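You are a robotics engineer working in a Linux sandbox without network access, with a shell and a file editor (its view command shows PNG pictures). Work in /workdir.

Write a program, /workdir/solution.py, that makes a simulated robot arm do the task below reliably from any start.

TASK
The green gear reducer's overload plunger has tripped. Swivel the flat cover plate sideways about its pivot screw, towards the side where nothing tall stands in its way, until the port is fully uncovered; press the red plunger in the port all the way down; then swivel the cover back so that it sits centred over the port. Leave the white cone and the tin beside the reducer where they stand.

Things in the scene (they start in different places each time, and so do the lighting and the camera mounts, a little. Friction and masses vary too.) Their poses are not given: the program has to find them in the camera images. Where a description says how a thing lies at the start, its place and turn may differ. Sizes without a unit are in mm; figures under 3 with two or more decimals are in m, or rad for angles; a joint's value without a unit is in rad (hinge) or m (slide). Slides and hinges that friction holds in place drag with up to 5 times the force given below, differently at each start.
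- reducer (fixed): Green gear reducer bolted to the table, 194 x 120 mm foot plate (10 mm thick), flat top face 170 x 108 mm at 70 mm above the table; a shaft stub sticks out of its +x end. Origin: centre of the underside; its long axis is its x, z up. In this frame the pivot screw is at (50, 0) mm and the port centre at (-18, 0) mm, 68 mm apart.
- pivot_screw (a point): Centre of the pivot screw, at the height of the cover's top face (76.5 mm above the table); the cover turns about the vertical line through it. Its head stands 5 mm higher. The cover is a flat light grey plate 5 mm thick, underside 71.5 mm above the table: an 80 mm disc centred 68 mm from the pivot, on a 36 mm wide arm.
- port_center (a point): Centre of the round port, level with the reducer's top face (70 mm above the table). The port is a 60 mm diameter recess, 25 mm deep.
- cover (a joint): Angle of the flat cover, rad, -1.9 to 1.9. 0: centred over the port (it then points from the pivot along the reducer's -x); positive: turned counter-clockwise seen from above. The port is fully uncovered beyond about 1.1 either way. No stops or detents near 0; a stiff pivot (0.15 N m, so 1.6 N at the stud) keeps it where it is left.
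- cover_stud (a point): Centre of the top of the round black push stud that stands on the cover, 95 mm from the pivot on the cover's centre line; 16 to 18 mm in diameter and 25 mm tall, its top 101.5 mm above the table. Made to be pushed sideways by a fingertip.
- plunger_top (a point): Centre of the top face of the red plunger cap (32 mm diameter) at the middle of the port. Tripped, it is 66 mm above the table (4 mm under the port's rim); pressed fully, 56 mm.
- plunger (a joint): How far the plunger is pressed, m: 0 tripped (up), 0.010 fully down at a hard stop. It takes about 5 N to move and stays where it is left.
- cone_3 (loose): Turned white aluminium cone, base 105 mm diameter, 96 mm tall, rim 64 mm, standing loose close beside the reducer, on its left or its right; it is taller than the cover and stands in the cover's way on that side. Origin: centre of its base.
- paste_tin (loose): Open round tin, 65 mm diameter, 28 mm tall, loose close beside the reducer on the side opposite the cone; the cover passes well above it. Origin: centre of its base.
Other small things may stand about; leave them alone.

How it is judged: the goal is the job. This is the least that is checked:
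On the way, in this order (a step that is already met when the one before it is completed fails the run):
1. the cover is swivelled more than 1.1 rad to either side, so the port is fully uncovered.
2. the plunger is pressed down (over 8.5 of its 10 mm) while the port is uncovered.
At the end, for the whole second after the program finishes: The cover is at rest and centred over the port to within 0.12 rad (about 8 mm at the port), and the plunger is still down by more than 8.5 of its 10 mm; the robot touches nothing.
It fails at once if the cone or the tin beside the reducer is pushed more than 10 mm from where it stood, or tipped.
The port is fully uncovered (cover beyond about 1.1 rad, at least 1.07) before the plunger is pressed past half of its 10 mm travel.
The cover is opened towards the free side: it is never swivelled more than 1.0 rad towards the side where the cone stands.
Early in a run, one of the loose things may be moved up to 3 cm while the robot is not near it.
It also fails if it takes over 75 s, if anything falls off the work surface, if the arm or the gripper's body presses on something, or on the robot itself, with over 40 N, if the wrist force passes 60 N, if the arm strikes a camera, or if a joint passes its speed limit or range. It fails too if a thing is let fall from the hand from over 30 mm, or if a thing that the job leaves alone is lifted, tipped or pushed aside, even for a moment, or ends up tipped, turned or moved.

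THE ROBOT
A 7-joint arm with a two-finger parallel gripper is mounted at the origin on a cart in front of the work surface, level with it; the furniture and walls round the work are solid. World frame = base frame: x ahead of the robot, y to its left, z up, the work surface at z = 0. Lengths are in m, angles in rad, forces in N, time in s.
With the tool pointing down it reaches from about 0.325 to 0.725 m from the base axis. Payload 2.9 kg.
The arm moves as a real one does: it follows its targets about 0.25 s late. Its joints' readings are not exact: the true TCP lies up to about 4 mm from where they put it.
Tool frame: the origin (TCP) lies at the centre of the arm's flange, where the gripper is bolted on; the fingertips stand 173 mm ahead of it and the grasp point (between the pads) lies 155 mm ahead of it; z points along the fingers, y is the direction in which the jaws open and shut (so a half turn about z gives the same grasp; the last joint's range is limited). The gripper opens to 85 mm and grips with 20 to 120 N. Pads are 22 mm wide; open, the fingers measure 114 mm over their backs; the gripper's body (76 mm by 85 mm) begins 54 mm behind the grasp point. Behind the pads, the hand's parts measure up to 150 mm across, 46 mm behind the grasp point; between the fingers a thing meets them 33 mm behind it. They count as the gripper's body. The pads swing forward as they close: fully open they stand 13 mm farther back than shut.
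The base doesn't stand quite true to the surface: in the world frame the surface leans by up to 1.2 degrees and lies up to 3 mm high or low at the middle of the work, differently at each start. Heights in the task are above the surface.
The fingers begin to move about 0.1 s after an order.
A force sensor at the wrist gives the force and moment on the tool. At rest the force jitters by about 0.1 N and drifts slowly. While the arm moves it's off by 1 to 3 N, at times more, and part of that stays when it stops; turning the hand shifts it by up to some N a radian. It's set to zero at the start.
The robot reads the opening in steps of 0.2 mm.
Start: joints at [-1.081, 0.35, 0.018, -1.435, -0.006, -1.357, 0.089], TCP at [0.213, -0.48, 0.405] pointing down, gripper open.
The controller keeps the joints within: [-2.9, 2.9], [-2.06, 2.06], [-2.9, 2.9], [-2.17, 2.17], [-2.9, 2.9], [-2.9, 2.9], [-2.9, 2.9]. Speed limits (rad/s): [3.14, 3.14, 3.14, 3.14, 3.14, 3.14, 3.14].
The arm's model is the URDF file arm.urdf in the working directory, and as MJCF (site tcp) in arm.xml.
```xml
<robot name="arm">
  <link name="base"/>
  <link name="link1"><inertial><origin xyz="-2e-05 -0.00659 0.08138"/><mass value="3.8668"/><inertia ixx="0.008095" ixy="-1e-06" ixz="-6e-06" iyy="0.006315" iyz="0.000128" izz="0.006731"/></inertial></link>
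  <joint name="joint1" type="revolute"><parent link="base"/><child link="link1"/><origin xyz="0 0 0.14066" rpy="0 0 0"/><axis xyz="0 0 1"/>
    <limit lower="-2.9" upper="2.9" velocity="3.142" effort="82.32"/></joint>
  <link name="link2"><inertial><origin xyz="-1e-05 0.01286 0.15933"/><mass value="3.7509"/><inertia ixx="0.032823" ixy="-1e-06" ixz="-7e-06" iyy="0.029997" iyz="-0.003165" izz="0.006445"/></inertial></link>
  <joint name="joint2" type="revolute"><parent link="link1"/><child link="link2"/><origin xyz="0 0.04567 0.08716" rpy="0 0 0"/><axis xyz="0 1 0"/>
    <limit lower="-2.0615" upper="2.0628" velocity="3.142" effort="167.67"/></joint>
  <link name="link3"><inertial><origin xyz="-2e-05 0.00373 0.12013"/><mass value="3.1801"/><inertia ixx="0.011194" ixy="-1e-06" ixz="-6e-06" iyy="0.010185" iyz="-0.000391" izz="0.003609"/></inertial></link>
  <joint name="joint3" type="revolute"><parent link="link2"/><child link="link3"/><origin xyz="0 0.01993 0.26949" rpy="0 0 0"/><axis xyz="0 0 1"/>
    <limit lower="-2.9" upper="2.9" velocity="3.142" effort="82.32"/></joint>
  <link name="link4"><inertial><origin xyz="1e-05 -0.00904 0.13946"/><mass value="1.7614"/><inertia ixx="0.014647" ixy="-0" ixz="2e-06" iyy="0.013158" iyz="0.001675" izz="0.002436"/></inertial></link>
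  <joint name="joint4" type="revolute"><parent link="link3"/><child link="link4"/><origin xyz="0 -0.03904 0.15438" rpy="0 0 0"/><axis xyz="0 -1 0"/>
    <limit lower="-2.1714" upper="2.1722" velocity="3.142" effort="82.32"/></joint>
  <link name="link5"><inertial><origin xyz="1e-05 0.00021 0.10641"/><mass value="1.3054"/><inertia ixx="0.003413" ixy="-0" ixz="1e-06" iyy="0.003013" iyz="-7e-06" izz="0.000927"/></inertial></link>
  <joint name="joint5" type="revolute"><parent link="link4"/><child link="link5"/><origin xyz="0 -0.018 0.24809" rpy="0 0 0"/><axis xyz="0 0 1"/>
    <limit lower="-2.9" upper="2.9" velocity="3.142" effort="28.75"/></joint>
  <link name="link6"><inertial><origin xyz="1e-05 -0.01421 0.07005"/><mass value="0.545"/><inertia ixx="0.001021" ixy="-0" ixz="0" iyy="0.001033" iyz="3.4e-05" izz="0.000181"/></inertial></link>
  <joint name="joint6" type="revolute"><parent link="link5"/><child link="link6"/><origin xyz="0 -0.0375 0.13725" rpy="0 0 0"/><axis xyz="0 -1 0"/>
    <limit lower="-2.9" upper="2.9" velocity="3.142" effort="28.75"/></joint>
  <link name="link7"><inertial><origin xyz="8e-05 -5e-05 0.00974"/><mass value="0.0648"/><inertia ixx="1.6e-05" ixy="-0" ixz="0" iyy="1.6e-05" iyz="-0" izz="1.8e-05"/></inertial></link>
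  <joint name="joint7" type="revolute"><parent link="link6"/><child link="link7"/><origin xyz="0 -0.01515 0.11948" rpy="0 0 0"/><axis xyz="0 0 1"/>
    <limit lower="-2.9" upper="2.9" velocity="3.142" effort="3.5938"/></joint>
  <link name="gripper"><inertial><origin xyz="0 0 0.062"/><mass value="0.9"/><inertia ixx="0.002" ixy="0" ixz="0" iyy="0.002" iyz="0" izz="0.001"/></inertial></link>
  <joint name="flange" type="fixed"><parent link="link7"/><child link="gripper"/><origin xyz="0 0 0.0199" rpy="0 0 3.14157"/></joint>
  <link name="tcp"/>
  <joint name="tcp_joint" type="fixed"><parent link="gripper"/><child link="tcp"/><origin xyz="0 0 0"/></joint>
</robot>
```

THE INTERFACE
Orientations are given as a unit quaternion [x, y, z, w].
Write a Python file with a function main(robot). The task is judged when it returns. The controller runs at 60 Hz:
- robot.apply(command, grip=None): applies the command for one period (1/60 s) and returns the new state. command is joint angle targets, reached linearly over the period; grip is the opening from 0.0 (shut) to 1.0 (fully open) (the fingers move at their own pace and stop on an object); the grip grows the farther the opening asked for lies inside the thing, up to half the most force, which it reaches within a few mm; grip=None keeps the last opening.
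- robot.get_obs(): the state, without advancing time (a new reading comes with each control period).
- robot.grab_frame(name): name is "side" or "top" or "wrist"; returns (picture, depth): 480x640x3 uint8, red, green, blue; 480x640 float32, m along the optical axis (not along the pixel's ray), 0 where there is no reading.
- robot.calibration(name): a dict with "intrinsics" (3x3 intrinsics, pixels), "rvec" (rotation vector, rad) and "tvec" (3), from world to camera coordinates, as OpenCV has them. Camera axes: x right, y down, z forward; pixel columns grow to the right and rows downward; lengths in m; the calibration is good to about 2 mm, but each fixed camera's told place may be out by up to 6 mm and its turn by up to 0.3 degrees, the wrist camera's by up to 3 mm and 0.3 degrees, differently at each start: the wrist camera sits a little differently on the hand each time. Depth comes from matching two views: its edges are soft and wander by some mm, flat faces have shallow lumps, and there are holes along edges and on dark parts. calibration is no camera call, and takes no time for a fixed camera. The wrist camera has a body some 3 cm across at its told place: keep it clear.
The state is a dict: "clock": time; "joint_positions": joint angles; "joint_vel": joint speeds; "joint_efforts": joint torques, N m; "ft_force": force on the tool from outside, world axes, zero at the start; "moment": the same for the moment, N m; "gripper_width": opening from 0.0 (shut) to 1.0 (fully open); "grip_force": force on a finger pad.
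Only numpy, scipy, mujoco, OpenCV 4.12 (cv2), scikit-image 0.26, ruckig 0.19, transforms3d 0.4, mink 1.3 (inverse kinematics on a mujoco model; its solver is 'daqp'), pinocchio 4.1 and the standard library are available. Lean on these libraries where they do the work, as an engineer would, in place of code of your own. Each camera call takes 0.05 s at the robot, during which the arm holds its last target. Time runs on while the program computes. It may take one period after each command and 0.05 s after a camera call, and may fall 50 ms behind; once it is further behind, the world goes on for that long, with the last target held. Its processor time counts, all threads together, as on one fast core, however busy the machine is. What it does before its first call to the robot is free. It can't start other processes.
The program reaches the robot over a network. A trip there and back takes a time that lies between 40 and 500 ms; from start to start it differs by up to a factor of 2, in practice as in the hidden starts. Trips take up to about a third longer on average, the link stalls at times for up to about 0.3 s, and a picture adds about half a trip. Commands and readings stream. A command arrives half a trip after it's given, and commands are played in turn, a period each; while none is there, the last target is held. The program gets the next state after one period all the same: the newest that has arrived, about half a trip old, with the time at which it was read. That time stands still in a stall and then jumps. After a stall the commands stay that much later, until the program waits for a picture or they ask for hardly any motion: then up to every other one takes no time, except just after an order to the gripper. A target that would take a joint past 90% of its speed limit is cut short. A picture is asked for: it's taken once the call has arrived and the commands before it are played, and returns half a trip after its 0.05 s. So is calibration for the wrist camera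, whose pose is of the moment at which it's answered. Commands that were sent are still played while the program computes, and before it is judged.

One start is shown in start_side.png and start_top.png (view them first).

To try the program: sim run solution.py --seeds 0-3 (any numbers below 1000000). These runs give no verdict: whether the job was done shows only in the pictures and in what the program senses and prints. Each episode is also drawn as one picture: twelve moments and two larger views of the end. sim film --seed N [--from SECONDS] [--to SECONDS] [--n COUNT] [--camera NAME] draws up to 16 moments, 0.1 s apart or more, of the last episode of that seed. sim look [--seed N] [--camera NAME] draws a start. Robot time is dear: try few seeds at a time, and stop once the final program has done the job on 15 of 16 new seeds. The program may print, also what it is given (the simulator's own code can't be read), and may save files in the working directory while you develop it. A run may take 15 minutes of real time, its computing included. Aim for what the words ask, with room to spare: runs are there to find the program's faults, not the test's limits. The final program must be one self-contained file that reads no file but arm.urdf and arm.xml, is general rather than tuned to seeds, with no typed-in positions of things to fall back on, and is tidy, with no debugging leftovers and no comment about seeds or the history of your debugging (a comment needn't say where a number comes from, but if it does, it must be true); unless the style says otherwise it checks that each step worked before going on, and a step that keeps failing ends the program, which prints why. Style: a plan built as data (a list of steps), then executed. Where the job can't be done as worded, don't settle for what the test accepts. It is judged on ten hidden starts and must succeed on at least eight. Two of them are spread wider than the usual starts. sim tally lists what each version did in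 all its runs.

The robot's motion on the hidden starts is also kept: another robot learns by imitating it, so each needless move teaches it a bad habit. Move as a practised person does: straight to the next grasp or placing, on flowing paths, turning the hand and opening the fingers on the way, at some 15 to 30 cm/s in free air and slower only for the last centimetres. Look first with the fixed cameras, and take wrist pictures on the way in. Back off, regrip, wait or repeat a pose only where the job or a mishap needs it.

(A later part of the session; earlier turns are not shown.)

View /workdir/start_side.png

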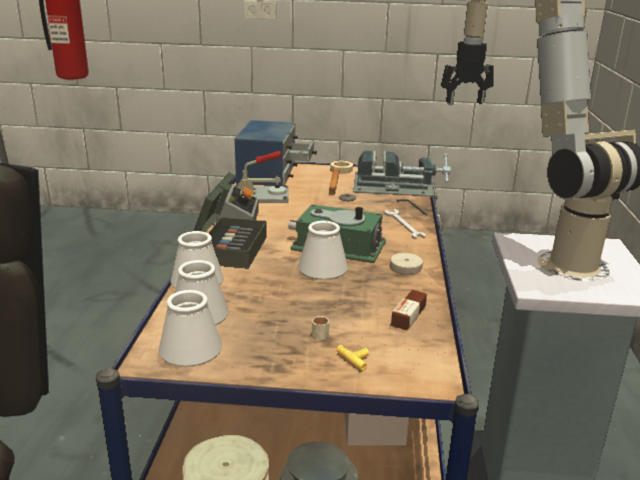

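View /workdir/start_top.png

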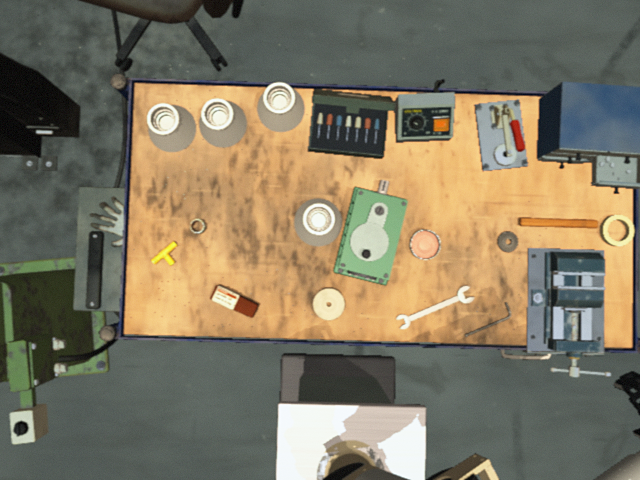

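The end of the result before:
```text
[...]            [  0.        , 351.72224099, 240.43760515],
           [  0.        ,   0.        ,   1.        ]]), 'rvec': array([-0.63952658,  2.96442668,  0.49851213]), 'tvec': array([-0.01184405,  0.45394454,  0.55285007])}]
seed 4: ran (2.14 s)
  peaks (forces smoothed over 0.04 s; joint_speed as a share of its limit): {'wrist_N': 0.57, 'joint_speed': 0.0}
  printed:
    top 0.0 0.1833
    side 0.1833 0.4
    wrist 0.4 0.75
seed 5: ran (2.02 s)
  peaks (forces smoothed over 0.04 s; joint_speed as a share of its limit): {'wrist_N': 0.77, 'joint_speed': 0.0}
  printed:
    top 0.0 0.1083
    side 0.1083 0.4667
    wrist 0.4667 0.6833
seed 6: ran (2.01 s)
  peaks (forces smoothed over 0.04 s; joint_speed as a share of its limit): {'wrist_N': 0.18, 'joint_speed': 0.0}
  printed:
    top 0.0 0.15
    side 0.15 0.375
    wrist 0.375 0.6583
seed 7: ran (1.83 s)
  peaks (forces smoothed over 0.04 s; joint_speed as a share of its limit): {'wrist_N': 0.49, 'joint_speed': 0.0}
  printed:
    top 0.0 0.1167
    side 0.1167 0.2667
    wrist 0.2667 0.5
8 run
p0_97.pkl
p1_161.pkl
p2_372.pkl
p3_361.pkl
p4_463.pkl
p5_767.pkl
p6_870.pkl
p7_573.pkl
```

```bash
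cd /workdir; cat > dev/a.py <<'E'
import pickle,glob,numpy as np,cv2,mujoco
np.set_printoptions(precision=4,suppress=True)
m=mujoco.MjModel.from_xml_path('arm.xml');D=mujoco.MjData(m)
tiles=[]
for f in sorted(glob.glob('data/p*')):
    d=pickle.load(open(f,'rb'))
    D.qpos[:]=d['obs']['joint_positions'];mujoco.mj_kinematics(m,D)
    Rt=D.site_xmat[0].reshape(3,3);pt=D.site_xpos[0]
    for n in('top','side','wrist'):
        c=d[n+'_cal'];R=cv2.Rodrigues(c['rvec'])[0];p=-R.T@c['tvec']
        if n=='wrist':print(n,Rt.T@(p-pt),(Rt.T@R.T).ravel(),c['intrinsics'][0,0])
        else: print(n,p)
    c=d['top_cal'];R=cv2.Rodrigues(c['rvec'])[0];K=c['intrinsics'];im,z=d['top']
    v,u=np.mgrid[:480,:640]
    P=(np.stack([(u-K[0,2])/K[0,0]*z,(v-K[1,2])/K[0,0]*z,z],-1)-c['tvec'])@R
    h=cv2.applyColorMap(np.clip((P[...,2]+.01)/.12*255,0,255).astype('u1'),cv2.COLORMAP_TURBO);h[z==0]=0
    tiles.append(np.vstack([cv2.resize(a[140:330,190:470],None,fx=1.7,fy=1.7,interpolation=cv2.INTER_NEAREST) for a in (im[...,::-1],h)]))
print(Rt,pt)
cv2.imwrite('pics/a.png',np.vstack([np.hstack(tiles[:4]),np.hstack(tiles[4:8])]))
E
python dev/a.py
```

View /workdir/pics/a.png

```text
top [0.4302 0.0809 1.4155]
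side [0.423  1.2913 0.6346]
wrist [0.0841 0.0136 0.0303] [-0.0006 -0.9447 -0.3279  1.     -0.0005 -0.0003  0.0001 -0.3279  0.9447] 351.7222409889834
top [0.438  0.0697 1.4235]
side [0.4564 1.2885 0.651 ]
wrist [0.0841 0.0138 0.0303] [-0.0008 -0.9447 -0.328   1.     -0.0008 -0.0003 -0.     -0.328   0.9447] 351.7222409889834
top [0.4799 0.0985 1.3963]
side [0.4642 1.3031 0.6395]
wrist [0.0841 0.0138 0.0304] [-0.0008 -0.9446 -0.3281  1.     -0.0007 -0.0003  0.     -0.3281  0.9446] 351.7222409889834
top [0.4575 0.092  1.4029]
side [0.4362 1.2905 0.6329]
wrist [0.0841 0.0137 0.0303] [-0.0003 -0.9447 -0.328   1.     -0.0006  0.0007 -0.0008 -0.328   0.9447] 351.7222409889834
top [0.4753 0.1001 1.3958]
side [0.4501 1.306  0.6401]
wrist [0.0842 0.014  0.0303] [-0.0011 -0.9447 -0.3278  1.     -0.001  -0.0004  0.0001 -0.3278  0.9447] 351.7222409889834
top [0.4615 0.0717 1.4264]
side [0.448  1.2901 0.6487]
wrist [0.0841 0.0138 0.0304] [-0.0009 -0.9446 -0.3281  1.     -0.0008 -0.0003  0.     -0.3281  0.9446] 351.7222409889834
top [0.4339 0.0709 1.4213]
side [0.4648 1.2813 0.6456]
wrist [0.0841 0.0138 0.0303] [-0.0007 -0.9447 -0.3278  1.     -0.0007 -0.0002 -0.     -0.3278  0.9447] 351.7222409889834
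top [0.4451 0.0833 1.3932]
side [0.432  1.2683 0.6309]
wrist [0.0841 0.0134 0.0304] [-0.0002 -0.9446 -0.3281  1.     -0.0002 -0.0002  0.0001 -0.3281  0.9446] 351.7222409889834
[[ 0.411  -0.9116  0.0061]
 [-0.9116 -0.411   0.0023]
 [ 0.0004 -0.0065 -1.    ]] [ 0.2178 -0.478   0.4042]
```

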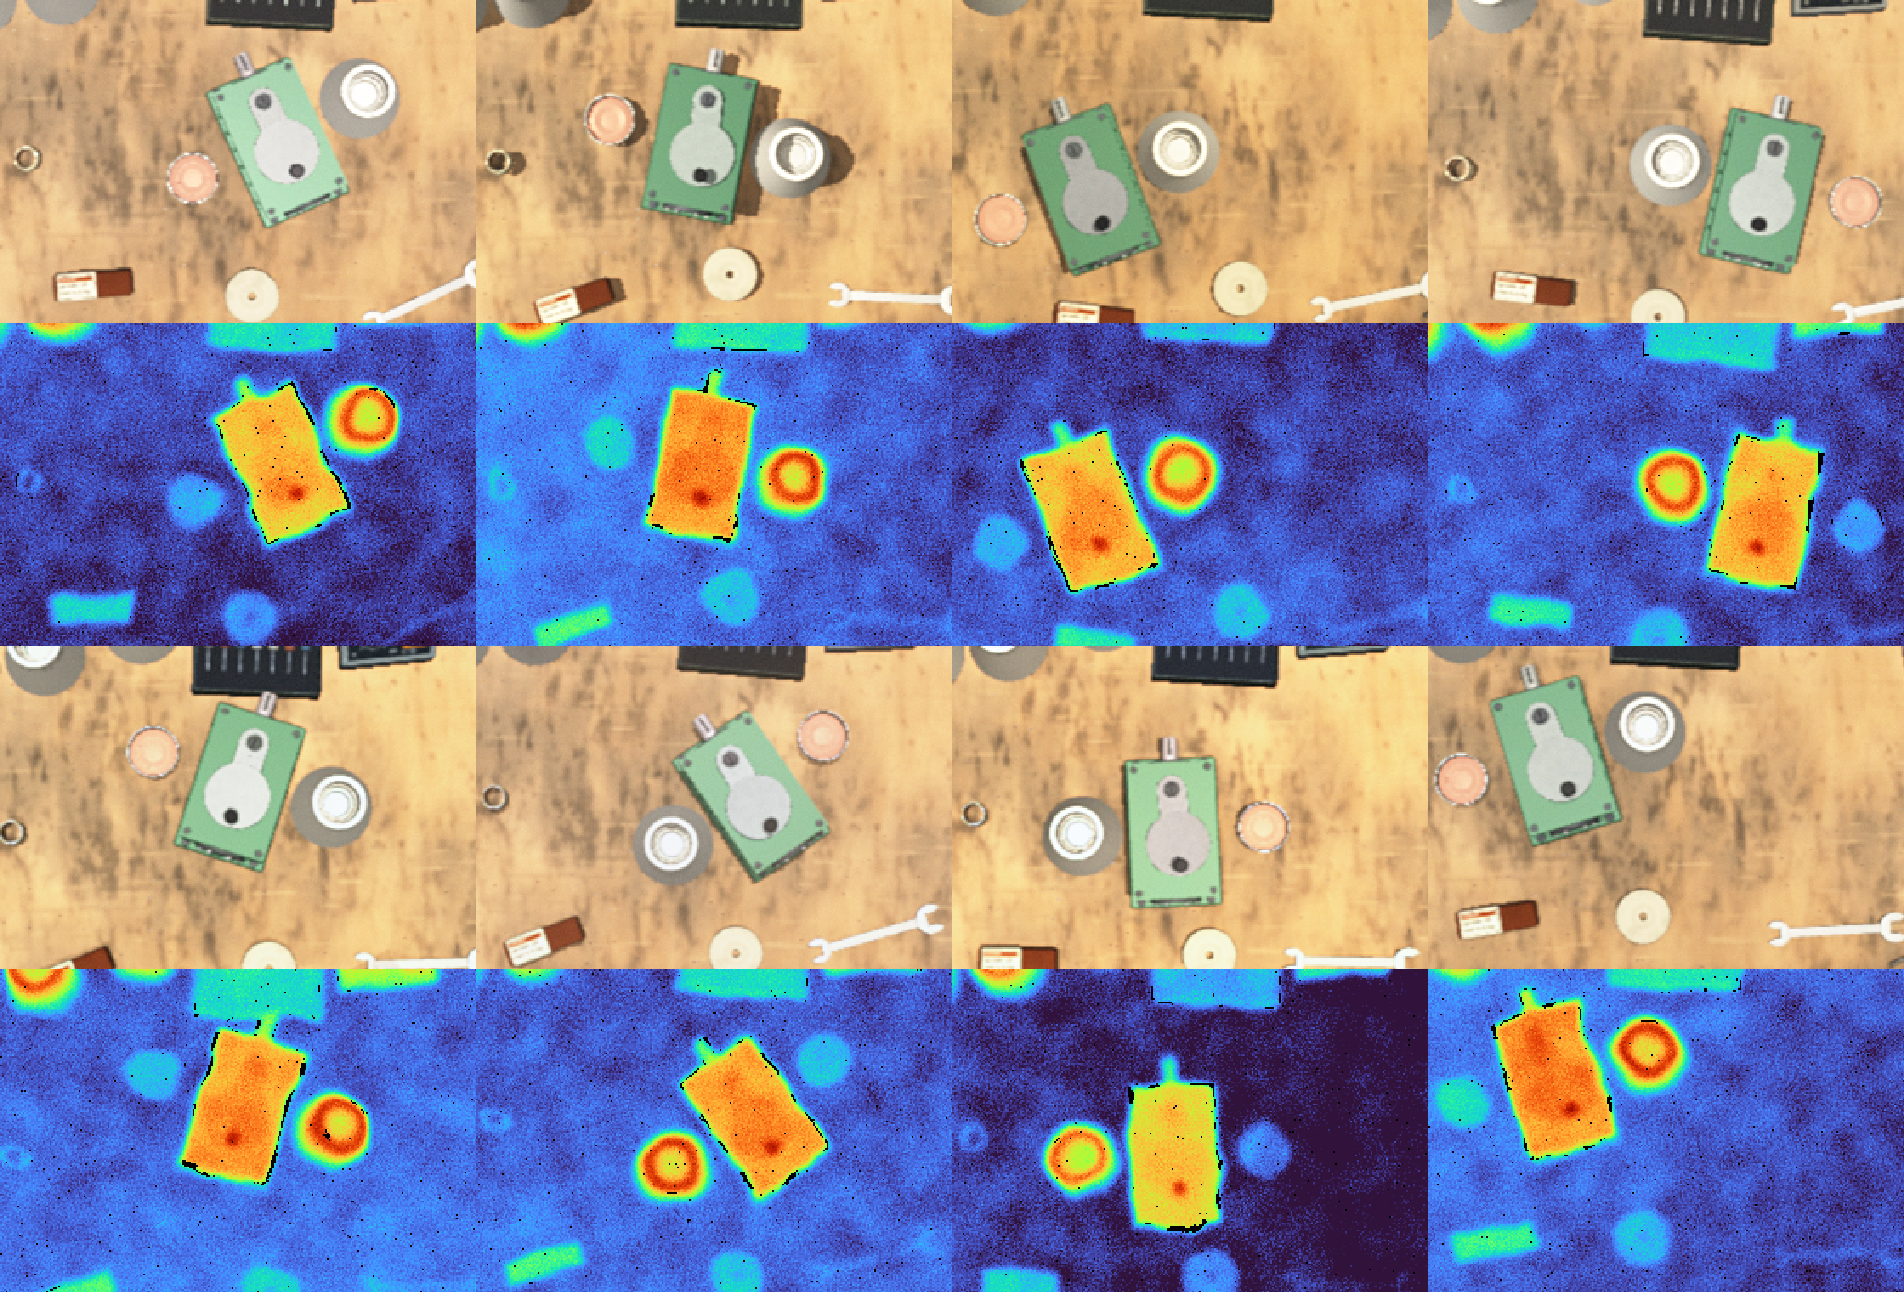

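```bash
cd /workdir; cat > dev/probe2.py <<'E'
import pickle, glob
import numpy as np, cv2, mujoco, mink
from scipy import ndimage as ndi
from scipy.spatial.transform import Rotation as Rot
model=mujoco.MjModel.from_xml_path('arm.xml')
cfg=mink.Configuration(model)
task=mink.FrameTask('tcp','site',1.0,0.5,lm_damping=1e-3)
post=mink.PostureTask(model,cost=1e-3)
lim=[mink.ConfigurationLimit(model)]
def ik(p,yaw):
    R=Rot.from_euler('z',yaw).as_matrix()@np.diag([1,-1,-1.])
    task.set_target(mink.SE3.from_rotation_and_translation(mink.SO3.from_matrix(R),p-R[:,2]*.173))
    for _ in range(2): cfg.integrate_inplace(mink.solve_ik(cfg,[task,post],1/60,'daqp',damping=1e-6,limits=lim),1/60)
    return cfg.q.copy()
def coarse(im,z,c):
    R=cv2.Rodrigues(c['rvec'])[0];K=c['intrinsics']
    v,u=np.mgrid[:480,:640]
    P=(np.stack([(u-K[0,2])/K[0,0]*z,(v-K[1,2])/K[0,0]*z,z],-1)-c['tvec'])@R
    f=im.astype(float);g=(f[...,1]-np.maximum(f[...,0],f[...,2]))/(f[...,1]+10)
    m=(g>.07)&(abs(P[...,2]-.07)<.025)&(z>0)
    l,n=ndi.label(ndi.binary_closing(m,iterations=1));k=np.argmax(np.bincount(l.ravel())[1:])+1
    pts=P[(l==k)&m]
    (cx,cy),(w,h),a=cv2.minAreaRect(pts[:,:2].astype('f4'));a=np.radians(a+(90 if w<h else 0));a=(a+np.pi/2)%np.pi-np.pi/2
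    return np.array([cx,cy]),a
def main(robot):
    d={};log=[]
    d['top']=robot.grab_frame('top');d['top_cal']=robot.calibration('top')
    c,a=coarse(*d['top'],d['top_cal']);print(c,a)
    o=robot.get_obs();q=o['joint_positions'];cfg.update(q);post.set_target(q)
    T=cfg.get_transform_frame_to_world('tcp','site').as_matrix();p0=T[:3,3]+.173*T[:3,2];y0=np.arctan2(T[1,0],T[0,0])
    p1=np.r_[c-.045*np.array([np.cos(a),np.sin(a)]),.145]
    A=np.array([np.hypot(*p0[:2]),np.arctan2(p0[1],p0[0]),p0[2],y0]);B=np.array([np.hypot(*p1[:2]),np.arctan2(p1[1],p1[0]),p1[2],a])
    s=np.r_[np.linspace(0,1,140),np.ones(24)];w=np.hanning(26);s=np.convolve(s,w/w.sum())[:164]
    for t in s:
        r,b,z,y=A+(B-A)*t;q=ik(np.array([r*np.cos(b),r*np.sin(b),z]),y);log.append((q,robot.apply(q,0.)))
    for i in range(60):log.append((q,robot.apply(q,0.)))
    d['wrist']=robot.grab_frame('wrist');d['obs']=robot.get_obs();d['wrist_cal']=robot.calibration('wrist');d['log']=log
    pickle.dump(d,open('/workdir/data/w%d.pkl'%(int(d['top'][0].sum())%1000),'wb'))
E
sim run dev/probe2.py --seeds 0-3
cat > dev/b.py <<'E'
import pickle,glob,numpy as np,cv2,mujoco
np.set_printoptions(precision=4,suppress=True,linewidth=150)
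m=mujoco.MjModel.from_xml_path('arm.xml');D=mujoco.MjData(m)
def fk(q):
    D.qpos[:]=q;mujoco.mj_kinematics(m,D);return D.site_xpos[0]+.173*D.site_xmat[0].reshape(3,3)[:,2]
tiles=[]
for f in sorted(glob.glob('data/w*')):
    d=pickle.load(open(f,'rb'))
    c=d['wrist_cal'];R=cv2.Rodrigues(c['rvec'])[0];K=c['intrinsics'];im,z=d['wrist']
    v,u=np.mgrid[:480,:640]
    P=(np.stack([(u-K[0,2])/K[0,0]*z,(v-K[1,2])/K[0,0]*z,z],-1)-c['tvec'])@R
    h=cv2.applyColorMap(np.clip((P[...,2]+.01)/.12*255,0,255).astype('u1'),cv2.COLORMAP_TURBO);h[z==0]=0
    tiles.append(np.vstack([im[...,::-1],h]))
    print(f,d['log'][-1][0])
    for i in list(range(0,140,20))+list(range(140,224,5)):
        q,o=d['log'][i];print(i,round(o['clock'],3),fk(q),(fk(o['joint_positions'])-fk(q))*1e3,o['ft_force'].round(1),round(o['gripper_width'],3))
cv2.imwrite('pics/a.png',np.hstack(tiles[:3]))
E
python dev/b.py
```

View /workdir/pics/a.png

```text
seed 0: ran (5.57 s)
  peaks (forces smoothed over 0.04 s; joint_speed as a share of its limit): {'wrist_N': 1.98, 'joint_speed': 0.14}
  printed:
    [ 0.50406945 -0.04158799] -0.21220546934747553
seed 1: ran (5.64 s)
  peaks (forces smoothed over 0.04 s; joint_speed as a share of its limit): {'wrist_N': 2.12, 'joint_speed': 0.15}
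  printed:
    [0.47003594 0.18867238] 0.36921386246780585
seed 2: ran (5.58 s)
  peaks (forces smoothed over 0.04 s; joint_speed as a share of its limit): {'wrist_N': 2.66, 'joint_speed': 0.15}
  printed:
    [0.54612756 0.08345596] -0.21649968344717418
seed 3: ran (5.42 s)
  peaks (forces smoothed over 0.04 s; joint_speed as a share of its limit): {'wrist_N': 1.77, 'joint_speed': 0.14}
  printed:
    [0.54255027 0.01585018] 0.41276327077235386
seed 0 drawn, picture: /workdir/pics/film_12_0.png
seed 1 drawn, picture: /workdir/pics/film_12_1.png
seed 2 drawn, picture: /workdir/pics/film_12_2.png
seed 3 drawn, picture: /workdir/pics/film_12_3.png
4 run
data/w161.pkl [-0.1255  0.3268  0.5052 -1.725  -0.1723 -1.134   0.647 ]
0 0.25 [ 0.2189 -0.4774  0.2312] [0.0421 0.0155 0.0014] [-0.  -0.4  0.1] 0.999
20 0.583 [ 0.2523 -0.4597  0.2266] [-32.5398 -17.3973   4.8361] [-0.3 -0.3  0.2] 0.749
40 0.908 [ 0.3333 -0.4022  0.2142] [-79.6607 -57.3694  13.2316] [ 0.7 -2.1  0.1] 0.158
60 1.25 [ 0.4018 -0.3305  0.2018] [-63.8726 -70.3415  13.6283] [-0.4 -1.2 -0.9] 0.0
80 1.575 [ 0.4553 -0.2474  0.1894] [-50.6222 -82.7977  14.0538] [-0.7  0.7  0.4] 0.0
100 1.917 [ 0.4919 -0.1561  0.177 ] [-32.7376 -88.3856  13.801 ] [-1.6 -1.1  1.8] 0.0
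120 2.233 [ 0.5105 -0.0599  0.1645] [-17.1491 -98.9361  14.6642] [-0.7  0.7 -0.6] 0.0
140 2.583 [0.5105 0.0377 0.1521] [   1.3389 -100.3196   14.1522] [-0.3  0.3  0.5] 0.0
145 2.658 [0.5077 0.0614 0.1491] [   5.9681 -101.5585   14.5182] [-1.4  0.2 -1.3] 0.0
150 2.75 [0.5047 0.0803 0.1467] [  9.9425 -92.7563  13.7925] [-0.3  1.3 -1.6] 0.0
155 2.817 [0.5027 0.0904 0.1454] [ 11.5856 -83.5391  12.86  ] [-2.  -0.8 -1.7] 0.0
160 2.908 [0.5022 0.093  0.145 ] [ 10.5952 -59.7336  10.2587] [-1.4  1.4 -1. ] 0.0
165 3.0 [0.5022 0.0931 0.145 ] [  8.104  -36.3496   7.7416] [0.1 0.  0.3] 0.0
170 3.083 [0.5022 0.0931 0.145 ] [  5.6058 -19.9811   5.9575] [-0.   1.  -0.3] 0.0
175 3.167 [0.5022 0.0931 0.145 ] [ 3.4473 -8.8402  4.6502] [0.1 0.6 0.2] 0.0
180 3.25 [0.5022 0.0931 0.145 ] [ 2.1077 -3.4156  3.7994] [-0.6  0.4  0.1] 0.0
185 3.333 [0.5022 0.0931 0.145 ] [ 1.4633 -3.0606  2.8774] [0.2 0.1 0.3] 0.0
190 3.417 [0.5022 0.0931 0.145 ] [ 1.0071 -5.4839  1.7536] [ 0.  -0.   0.1] 0.0
195 3.5 [0.5022 0.0931 0.145 ] [ 1.012  -5.8259  1.0397] [-0.  -0.2  0.2] 0.0
200 3.583 [0.5022 0.0931 0.145 ] [ 0.8047 -4.6247  0.596 ] [ 0.1 -0.2  0.4] 0.0
205 3.667 [0.5022 0.0931 0.145 ] [ 0.4762 -2.5806  0.3459] [-0.3 -1.   0.3] 0.0
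210 3.742 [0.5022 0.0931 0.145 ] [ 0.0725 -0.1833  0.226 ] [-0.2 -0.6  0. ] 0.0
215 3.833 [0.5022 0.0931 0.145 ] [-0.1953  2.6031  0.1916] [-0.7  0.6  0.6] 0.0
220 3.917 [0.5022 0.0931 0.145 ] [-0.0151  1.5028  0.1452] [-0.1 -0.   0.4] 0.0
data/w361.pkl [-0.364   0.2193  0.4637 -1.8585 -0.11   -1.0888  0.3535]
0 0.175 [ 0.2162 -0.4761  0.229 ] [0.018  0.001  0.0035] [-0.   0.2  0. ] 0.999
20 0.517 [ 0.2421 -0.4597  0.2245] [-25.198  -16.7426   5.3976] [-0.  -0.  -0.4] 0.777
40 0.85 [ 0.3045 -0.4099  0.2124] [-73.6503 -54.3509  12.9671] [-0.7 -1.6  0.1] 0.175
60 1.183 [ 0.3577 -0.3519  0.2003] [-57.266  -63.6212  13.8239] [ 0.1 -0.6  0. ] 0.0
80 1.5 [ 0.4004 -0.2874  0.1882] [-48.0123 -73.4547  14.6164] [ 0.1  1.2 -0.1] 0.0
100 1.85 [ 0.432  -0.2183  0.1761] [-33.3532 -75.3191  14.1309] [ 0.3 -0.5 -0.7] 0.0
120 2.175 [ 0.452  -0.1464  0.164 ] [-22.7135 -81.5591  14.4236] [-2.   0.1 -0. ] 0.0
140 2.517 [ 0.4604 -0.0737  0.152 ] [-10.4989 -83.7335  13.9789] [-1.7 -0.6 -0.6] 0.0
145 2.592 [ 0.4607 -0.056   0.149 ] [ -7.6595 -85.4022  14.199 ] [-1.9 -0.4  0.1] 0.0
150 2.683 [ 0.4605 -0.0418  0.1466] [ -4.4539 -80.2322  13.2343] [-1.   0.1 -1. ] 0.0
155 2.767 [ 0.4602 -0.0342  0.1454] [ -2.3504 -70.7059  11.4654] [ 0.4  1.6 -1.5] 0.0
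160 2.85 [ 0.4601 -0.0322  0.145 ] [ -1.0233 -55.7173   8.7891] [-0.4 -1.6  0.7] 0.0
165 2.933 [ 0.4601 -0.0321  0.145 ] [  0.1477 -37.467    6.0158] [-0.8  1.  -0. ] 0.0
170 3.008 [ 0.4601 -0.0321  0.145 ] [  1.0407 -22.231    4.0485] [-2.7 -1.5  0. ] 0.0
175 3.1 [ 0.4601 -0.0321  0.145 ] [  1.0784 -10.389    2.357 ] [-0.5  1.   0.2] 0.0
180 3.183 [ 0.4601 -0.0321  0.145 ] [ 0.553  -6.1363  1.2914] [-1.2 -0.4 -0.5] 0.0
185 3.267 [ 0.4601 -0.0321  0.145 ] [ 0.3064 -3.4915  0.6986] [-0.9 -0.1  0.3] 0.0
190 3.35 [ 0.4601 -0.0321  0.145 ] [ 0.0201 -2.6688  0.3501] [-1.2 -0.3  0. ] 0.0
195 3.425 [ 0.4601 -0.0321  0.145 ] [-0.4131 -3.5278  0.1367] [-1.4 -0.   0.1] 0.0
200 3.517 [ 0.4601 -0.0321  0.145 ] [-0.649  -4.1893  0.0232] [-1.3 -0.1 -0.2] 0.0
205 3.6 [ 0.4601 -0.0321  0.145 ] [-0.5096 -3.0889 -0.0187] [-1.8 -0.1 -0.5] 0.0
210 3.683 [ 0.4601 -0.0321  0.145 ] [-0.154  -1.3007 -0.0289] [-1.2 -0.4 -0. ] 0.0
215 3.767 [ 0.4601 -0.0321  0.145 ] [ 0.0937  0.5343 -0.0231] [-1.1  0.2 -0. ] 0.0
220 3.833 [ 0.4601 -0.0321  0.145 ] [ 0.0668  0.2705 -0.0349] [-1.  -0.7 -0. ] 0.0
data/w372.pkl [-0.1105  0.2045  0.6993 -1.8982 -0.1479 -1.0906  0.278 ]
0 0.183 [ 0.2137 -0.4804  0.2314] [-0.0172 -0.0093  0.0034] [-0.4 -0.1  0.1] 0.999
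20 0.517 [ 0.2513 -0.4578  0.2267] [-37.5558 -22.9195   5.0749] [-0.5  0.2  0.5] 0.858
40 0.85 [ 0.3392 -0.3849  0.2143] [-94.4607 -78.3097  14.7657] [-1.4 -0.9 -0.9] 0.269
60 1.183 [ 0.4078 -0.2958  0.2019] [ -77.7912 -101.1264   15.8152] [-1.9 -0.7 -1. ] 0.0
80 1.517 [ 0.4542 -0.1957  0.1895] [ -52.8538 -114.3616   16.0626] [ 0.5 -0.9  0.7] 0.0
100 1.85 [ 0.4769 -0.0897  0.177 ] [ -27.1877 -123.9671   16.4203] [1.2 1.2 3.3] 0.0
120 2.183 [0.4758 0.0167 0.1646] [   0.0548 -127.2014   16.5509] [ 1.9  1.9 -0.4] 0.0
140 2.517 [0.4516 0.1182 0.1522] [  27.7189 -121.7377   16.6202] [0.1 1.5 2.2] 0.0
145 2.6 [0.4424 0.1416 0.1491] [  34.0607 -118.8424   16.5558] [-0.5  2.1  1. ] 0.0
150 2.683 [0.4342 0.1601 0.1467] [  38.0729 -111.2484   15.9058] [ 0.3 -0.4  1.3] 0.0
155 2.767 [0.4294 0.1698 0.1454] [ 37.1529 -95.2827  14.1231] [-0.8  1.2  1.1] 0.0
160 2.842 [0.4281 0.1723 0.145 ] [ 32.1181 -75.0009  11.6908] [1.1 0.4 0.1] 0.0
165 2.925 [0.4281 0.1724 0.145 ] [ 23.911  -50.1538   8.7683] [-0.7  0.7  0.7] 0.0
170 3.017 [0.4281 0.1724 0.145 ] [ 14.4471 -24.1627   6.3281] [-0.1  1.6 -0.6] 0.0
175 3.1 [0.4281 0.1724 0.145 ] [  8.3486 -11.903    4.247 ] [-0.2  1.4 -0.3] 0.0
180 3.175 [0.4281 0.1724 0.145 ] [ 5.2187 -7.9776  2.5321] [ 0.   1.5 -0.1] 0.0
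185 3.267 [0.4281 0.1724 0.145 ] [ 3.2128 -7.1771  1.2218] [ 0.2  1.  -0.5] 0.0
190 3.35 [0.4281 0.1724 0.145 ] [ 2.0264 -4.9982  0.6371] [-0.6  0.7 -0.3] 0.0
195 3.433 [0.4281 0.1724 0.145 ] [ 0.9352 -2.4007  0.3153] [0.3 1.1 0.4] 0.0
200 3.508 [0.4281 0.1724 0.145 ] [ 0.4018 -0.9598  0.1701] [0.  1.5 0.1] 0.0
205 3.6 [0.4281 0.1724 0.145 ] [ 0.1918 -0.7008  0.0173] [ 0.3  1.3 -0.4] 0.0
210 3.683 [0.4281 0.1724 0.145 ] [ 0.0988 -0.4462 -0.0398] [ 0.2  1.3 -0.3] 0.0
215 3.758 [0.4281 0.1724 0.145 ] [ 0.0455 -0.3115 -0.073 ] [ 0.3  1.3 -0.3] 0.0
220 3.85 [0.4281 0.1724 0.145 ] [ 0.0106 -0.2008 -0.0949] [ 0.3  1.5 -0.3] 0.0
data/w97.pkl [-0.3646  0.3029  0.564  -1.7639 -0.1776 -1.1257 -0.1571]
0 0.133 [ 0.2178 -0.4785  0.2315] [ 0.0959  0.038  -0.0005] [ 0.   0.1 -0.1] 0.999
20 0.467 [ 0.2464 -0.4629  0.2268] [-28.2758 -15.7209   4.9854] [-0.5 -0.6 -0.1] 0.733
40 0.8 [ 0.3163 -0.4139  0.2144] [-65.1593 -47.1709  12.4196] [-1.3  0.3 -2.2] 0.128
60 1.133 [ 0.3771 -0.3543  0.2019] [-53.1788 -54.3473  12.269 ] [-0.3  0.5 -1.3] 0.0
80 1.467 [ 0.4269 -0.2861  0.1895] [-42.951  -61.6114  12.4065] [ 0.9 -0.6 -0.5] 0.0
100 1.8 [ 0.4647 -0.2111  0.177 ] [-32.0712 -67.3928  12.487 ] [ 0.3 -1.  -0.4] 0.0
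120 2.133 [ 0.4895 -0.1316  0.1646] [-21.1629 -72.3393  12.3489] [-0.7 -0.9  0.8] 0.0
140 2.467 [ 0.5009 -0.0496  0.1522] [-11.8124 -82.4959  11.8191] [-0.6 -0.4  0.1] 0.0
145 2.542 [ 0.5016 -0.0295  0.1491] [ -8.6681 -84.0579  12.0427] [-1.3 -1.1  0.6] 0.0
150 2.633 [ 0.5016 -0.0133  0.1467] [ -4.6998 -76.3257  11.0726] [ 1.8  0.3 -2.4] 0.0
155 2.717 [ 0.5014 -0.0046  0.1454] [ -1.8659 -62.9016   9.2982] [ 0.8  0.2 -1.1] 0.0
160 2.8 [ 0.5013 -0.0023  0.145 ] [ -0.1266 -42.9209   6.7376] [ 0.1 -0.8 -0.9] 0.0
165 2.875 [ 0.5013 -0.0022  0.145 ] [  0.9959 -23.8805   4.7163] [ 0.2 -0.5 -1.5] 0.0
170 2.958 [ 0.5013 -0.0022  0.145 ] [  1.0321 -11.4336   3.0421] [ 0.1  0.4 -0.9] 0.0
175 3.05 [ 0.5013 -0.0022  0.145 ] [ 0.2376 -8.1571  1.6151] [-0.3  0.2 -0.4] 0.0
180 3.125 [ 0.5013 -0.0022  0.145 ] [-0.1578 -8.006   0.9555] [-0.8 -0.1 -0.7] 0.0
185 3.217 [ 0.5013 -0.0022  0.145 ] [-0.0648 -6.4681  0.6499] [-0.3 -0.9 -0.1] 0.0
190 3.3 [ 0.5013 -0.0022  0.145 ] [-0.0151 -4.3433  0.5059] [-0.2 -0.4 -0.4] 0.0
195 3.375 [ 0.5013 -0.0022  0.145 ] [ 0.0227 -2.4988  0.4375] [-0.6 -0.4 -0.5] 0.0
200 3.467 [ 0.5013 -0.0022  0.145 ] [ 0.0442 -0.4443  0.3897] [-0.6 -0.2 -0.3] 0.0
205 3.55 [ 0.5013 -0.0022  0.145 ] [0.0542 1.262  0.3689] [-0.7  0.3 -0.1] 0.0
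210 3.633 [ 0.5013 -0.0022  0.145 ] [0.0717 1.3838 0.3528] [-0.5 -0.4 -0.6] 0.0
215 3.717 [ 0.5013 -0.0022  0.145 ] [0.0935 1.3057 0.3642] [-0.6 -0.2 -0.4] 0.0
220 3.8 [ 0.5013 -0.0022  0.145 ] [0.0898 1.3952 0.3694] [-0.5 -0.  -0.4] 0.0
```

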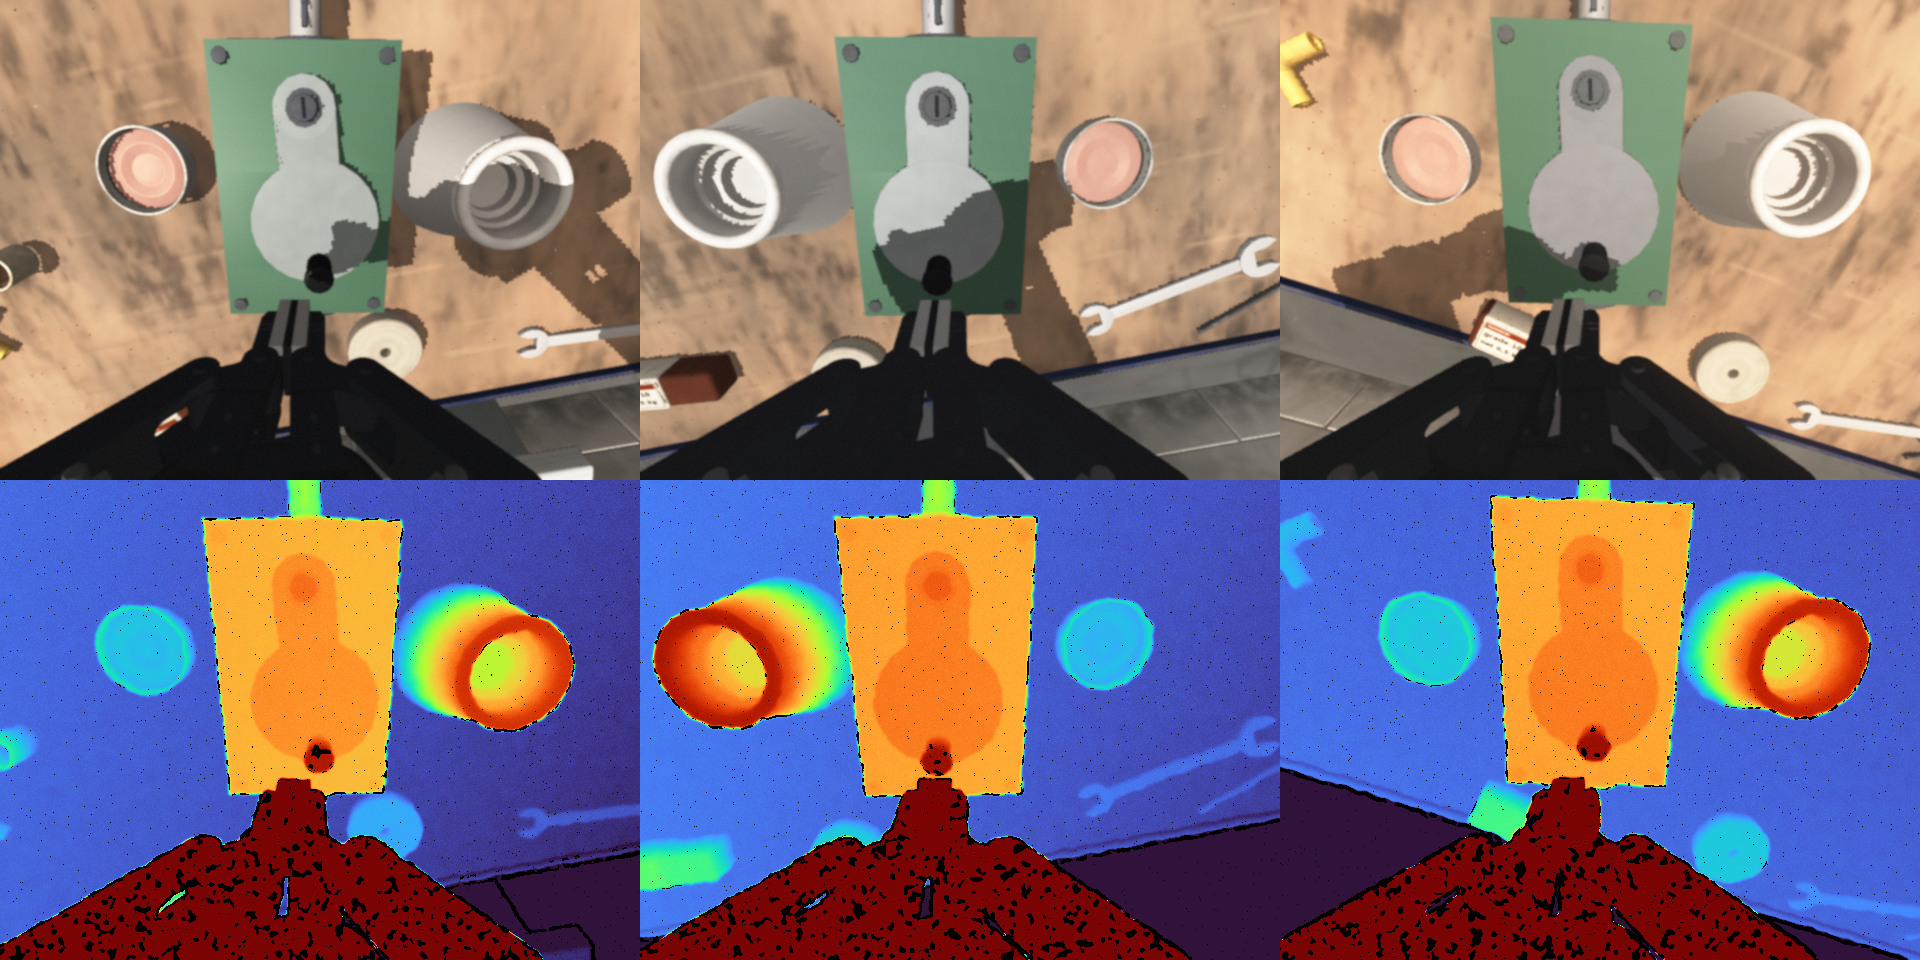

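```bash
cd /workdir; cat > dev/c.py <<'E'
import pickle,glob,numpy as np,cv2,mujoco
np.set_printoptions(precision=1,suppress=True,linewidth=220)
m=mujoco.MjModel.from_xml_path('arm.xml');D=mujoco.MjData(m)
tiles=[]
for f in sorted(glob.glob('data/w*')):
    d=pickle.load(open(f,'rb'))
    D.qpos[:]=d['obs']['joint_positions'];mujoco.mj_kinematics(m,D);Rt=D.site_xmat[0].reshape(3,3);pt=D.site_xpos[0]
    c=d['wrist_cal'];R=cv2.Rodrigues(c['rvec'])[0];K=c['intrinsics'];im,z=d['wrist']
    v,u=np.mgrid[:480,:640]
    P=(np.stack([(u-K[0,2])/K[0,0]*z,(v-K[1,2])/K[0,0]*z,z],-1)-c['tvec'])@R
    T=(P-pt)@Rt*1e3
    print(f,K.ravel())
    ok=(z>0)&(T[...,2]<185)&(abs(T[...,1])<30)
    for z0 in range(120,180,4):
        s=ok&(T[...,2]>z0)&(T[...,2]<z0+4)
        if s.sum()>5:print(z0,s.sum(),np.percentile(T[s][:,0],[10,50,90]),np.percentile(T[s][:,1],[1,50,99]))
    x=cv2.applyColorMap(np.clip((T[...,0]-0)/22*255,0,255).astype('u1'),cv2.COLORMAP_TURBO);x[z==0]=0
    g=(255*(im[...,::-1]/255)**.5).astype('u1')
    tiles.append(np.vstack([cv2.resize(a[280:370,250:345],None,fx=5,fy=5,interpolation=cv2.INTER_NEAREST) for a in (g,x)]))
cv2.imwrite('pics/a.png',np.hstack(tiles))
E
python dev/c.py
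```

View /workdir/pics/a.png

```text
data/w161.pkl [351.7   0.  323.7   0.  351.7 240.4   0.    0.    1. ]
120 1535 [ 2.7  9.  10.3] [-29.4  -2.7  29.6]
124 1307 [-4.5  8.7 10.1] [-28.6  -2.   28.6]
128 603 [-2.7  8.2 10.3] [-26.4  -1.2  25.2]
132 547 [-8.   4.9  8.7] [-22.4  -0.6  24.7]
136 405 [-5.2  7.6  8.6] [-21.7   0.   21.5]
140 379 [3.9 7.5 8.5] [-14.2   1.4  22.5]
144 394 [3.8 6.8 8.5] [-20.9   1.5  23.5]
148 351 [3.6 7.6 8.6] [-20.8   2.4  21. ]
152 306 [3.6 6.9 8.4] [-12.8   0.8  24.8]
156 267 [3.7 7.7 8.4] [-13.9   2.4  14.1]
160 252 [3.8 7.6 8.4] [-13.5   2.9  13.7]
164 159 [0.2 7.8 8.5] [-16.3   1.1  18.7]
168 65 [-4.3  6.   7.5] [-16.6   0.3  24. ]
172 24 [-5.1  2.5  5.3] [-18.5  -5.   22.3]
176 17 [-0.2  1.9  3.3] [-7.6  3.  11. ]
data/w361.pkl [351.7   0.  323.7   0.  351.7 240.4   0.    0.    1. ]
120 1476 [-2.8  9.5 10.8] [-29.3  -1.4  28.7]
124 1075 [ 0.3  9.4 11.2] [-26.7   3.4  28.5]
128 519 [-4.1  9.  11.1] [-25.5  -0.4  23.2]
132 650 [-6.7  6.4  9.3] [-25.2   0.4  27.6]
136 320 [4.2 8.6 9.2] [-20.4   1.3  26. ]
140 345 [4.6 8.1 8.9] [-14.    2.2  22.7]
144 367 [4.4 8.  8.7] [-13.3   1.1  19.5]
148 372 [4.2 7.5 8.7] [-13.1   1.5  19.9]
152 279 [4.2 8.2 8.9] [-14.5   0.2  14. ]
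156 318 [4.  6.5 8.8] [-13.5   0.4  14.1]
160 250 [3.9 8.1 8.9] [-14.3   0.6  14.3]
164 134 [2.9 8.2 8.9] [-13.5   0.8  14.4]
168 47 [-4.6  6.7  7.6] [-15.8   2.1  14.6]
172 25 [-9.9 -1.   5.3] [-17.9  -3.4  14.6]
176 36 [-8.7  0.9  3.2] [-17.1   2.6  14.5]
data/w372.pkl [351.7   0.  323.7   0.  351.7 240.4   0.    0.    1. ]
120 1525 [-7.4 10.  11.5] [-29.1  -5.   28.3]
124 1048 [ 0.2 10.1 11.7] [-26.8  -3.7  26.5]
128 515 [-4.1  8.7 11.1] [-25.4  -3.2  27.5]
132 622 [-5.2  6.9  9.6] [-24.2  -2.7  24.9]
136 367 [ 3.6  9.3 10. ] [-20.6  -1.4  22.5]
140 361 [5.2 9.1 9.9] [-15.8   1.2  17.1]
144 346 [4.9 8.6 9.7] [-18.    1.7  12.6]
148 381 [4.9 8.5 9.7] [-16.1  -0.8  18.5]
152 358 [4.8 8.3 9.8] [-18.5  -3.3  15.3]
156 267 [4.5 7.9 9.9] [-16.6   0.5  13.9]
160 234 [4.5 9.  9.9] [-18.4   0.1  15.4]
164 105 [-0.8  8.9  9.8] [-19.5  -0.8  18.6]
168 56 [-8.3  3.9  8.2] [-25.6  -1.1  19.6]
172 17 [-8.2 -4.5  5.5] [-20.3   6.9  11. ]
176 25 [-14.2  -1.2   3.5] [-24.8   1.1  10.9]
data/w97.pkl [351.7   0.  323.7   0.  351.7 240.4   0.    0.    1. ]
120 1435 [-5.  11.1 12.6] [-29.4  -2.7  29.3]
124 1097 [ 0.2 11.2 13.1] [-25.9  -1.   26.9]
128 417 [-3.2  9.4 12.5] [-27.4   0.9  28.2]
132 626 [-5.2  8.3 10.8] [-22.5  -0.2  22.8]
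136 315 [ 0.4 10.2 11. ] [-22.5   0.7  26.1]
140 381 [ 5.8  9.8 11.1] [-22.1   1.3  21.1]
144 361 [ 5.8  9.7 10.9] [-14.2   2.1  20.1]
148 345 [ 5.4  7.3 10.7] [-15.    2.6  19.5]
152 291 [ 6.2  9.3 10.8] [-13.6   3.7  12.9]
156 275 [ 6.2  9.6 11. ] [-16.8   1.9  14.2]
160 221 [ 6.  10.3 11.1] [-13.9   0.3  13.2]
164 89 [-11.5   9.4  10.9] [-20.1   1.6  25.4]
168 41 [-14.4   3.2   9.3] [-14.8   1.3  27.2]
172 26 [-20.7   0.8   7. ] [-17.    4.   28.1]
176 25 [-18.9  -1.9   4. ] [-21.5  -3.6  22.8]
```

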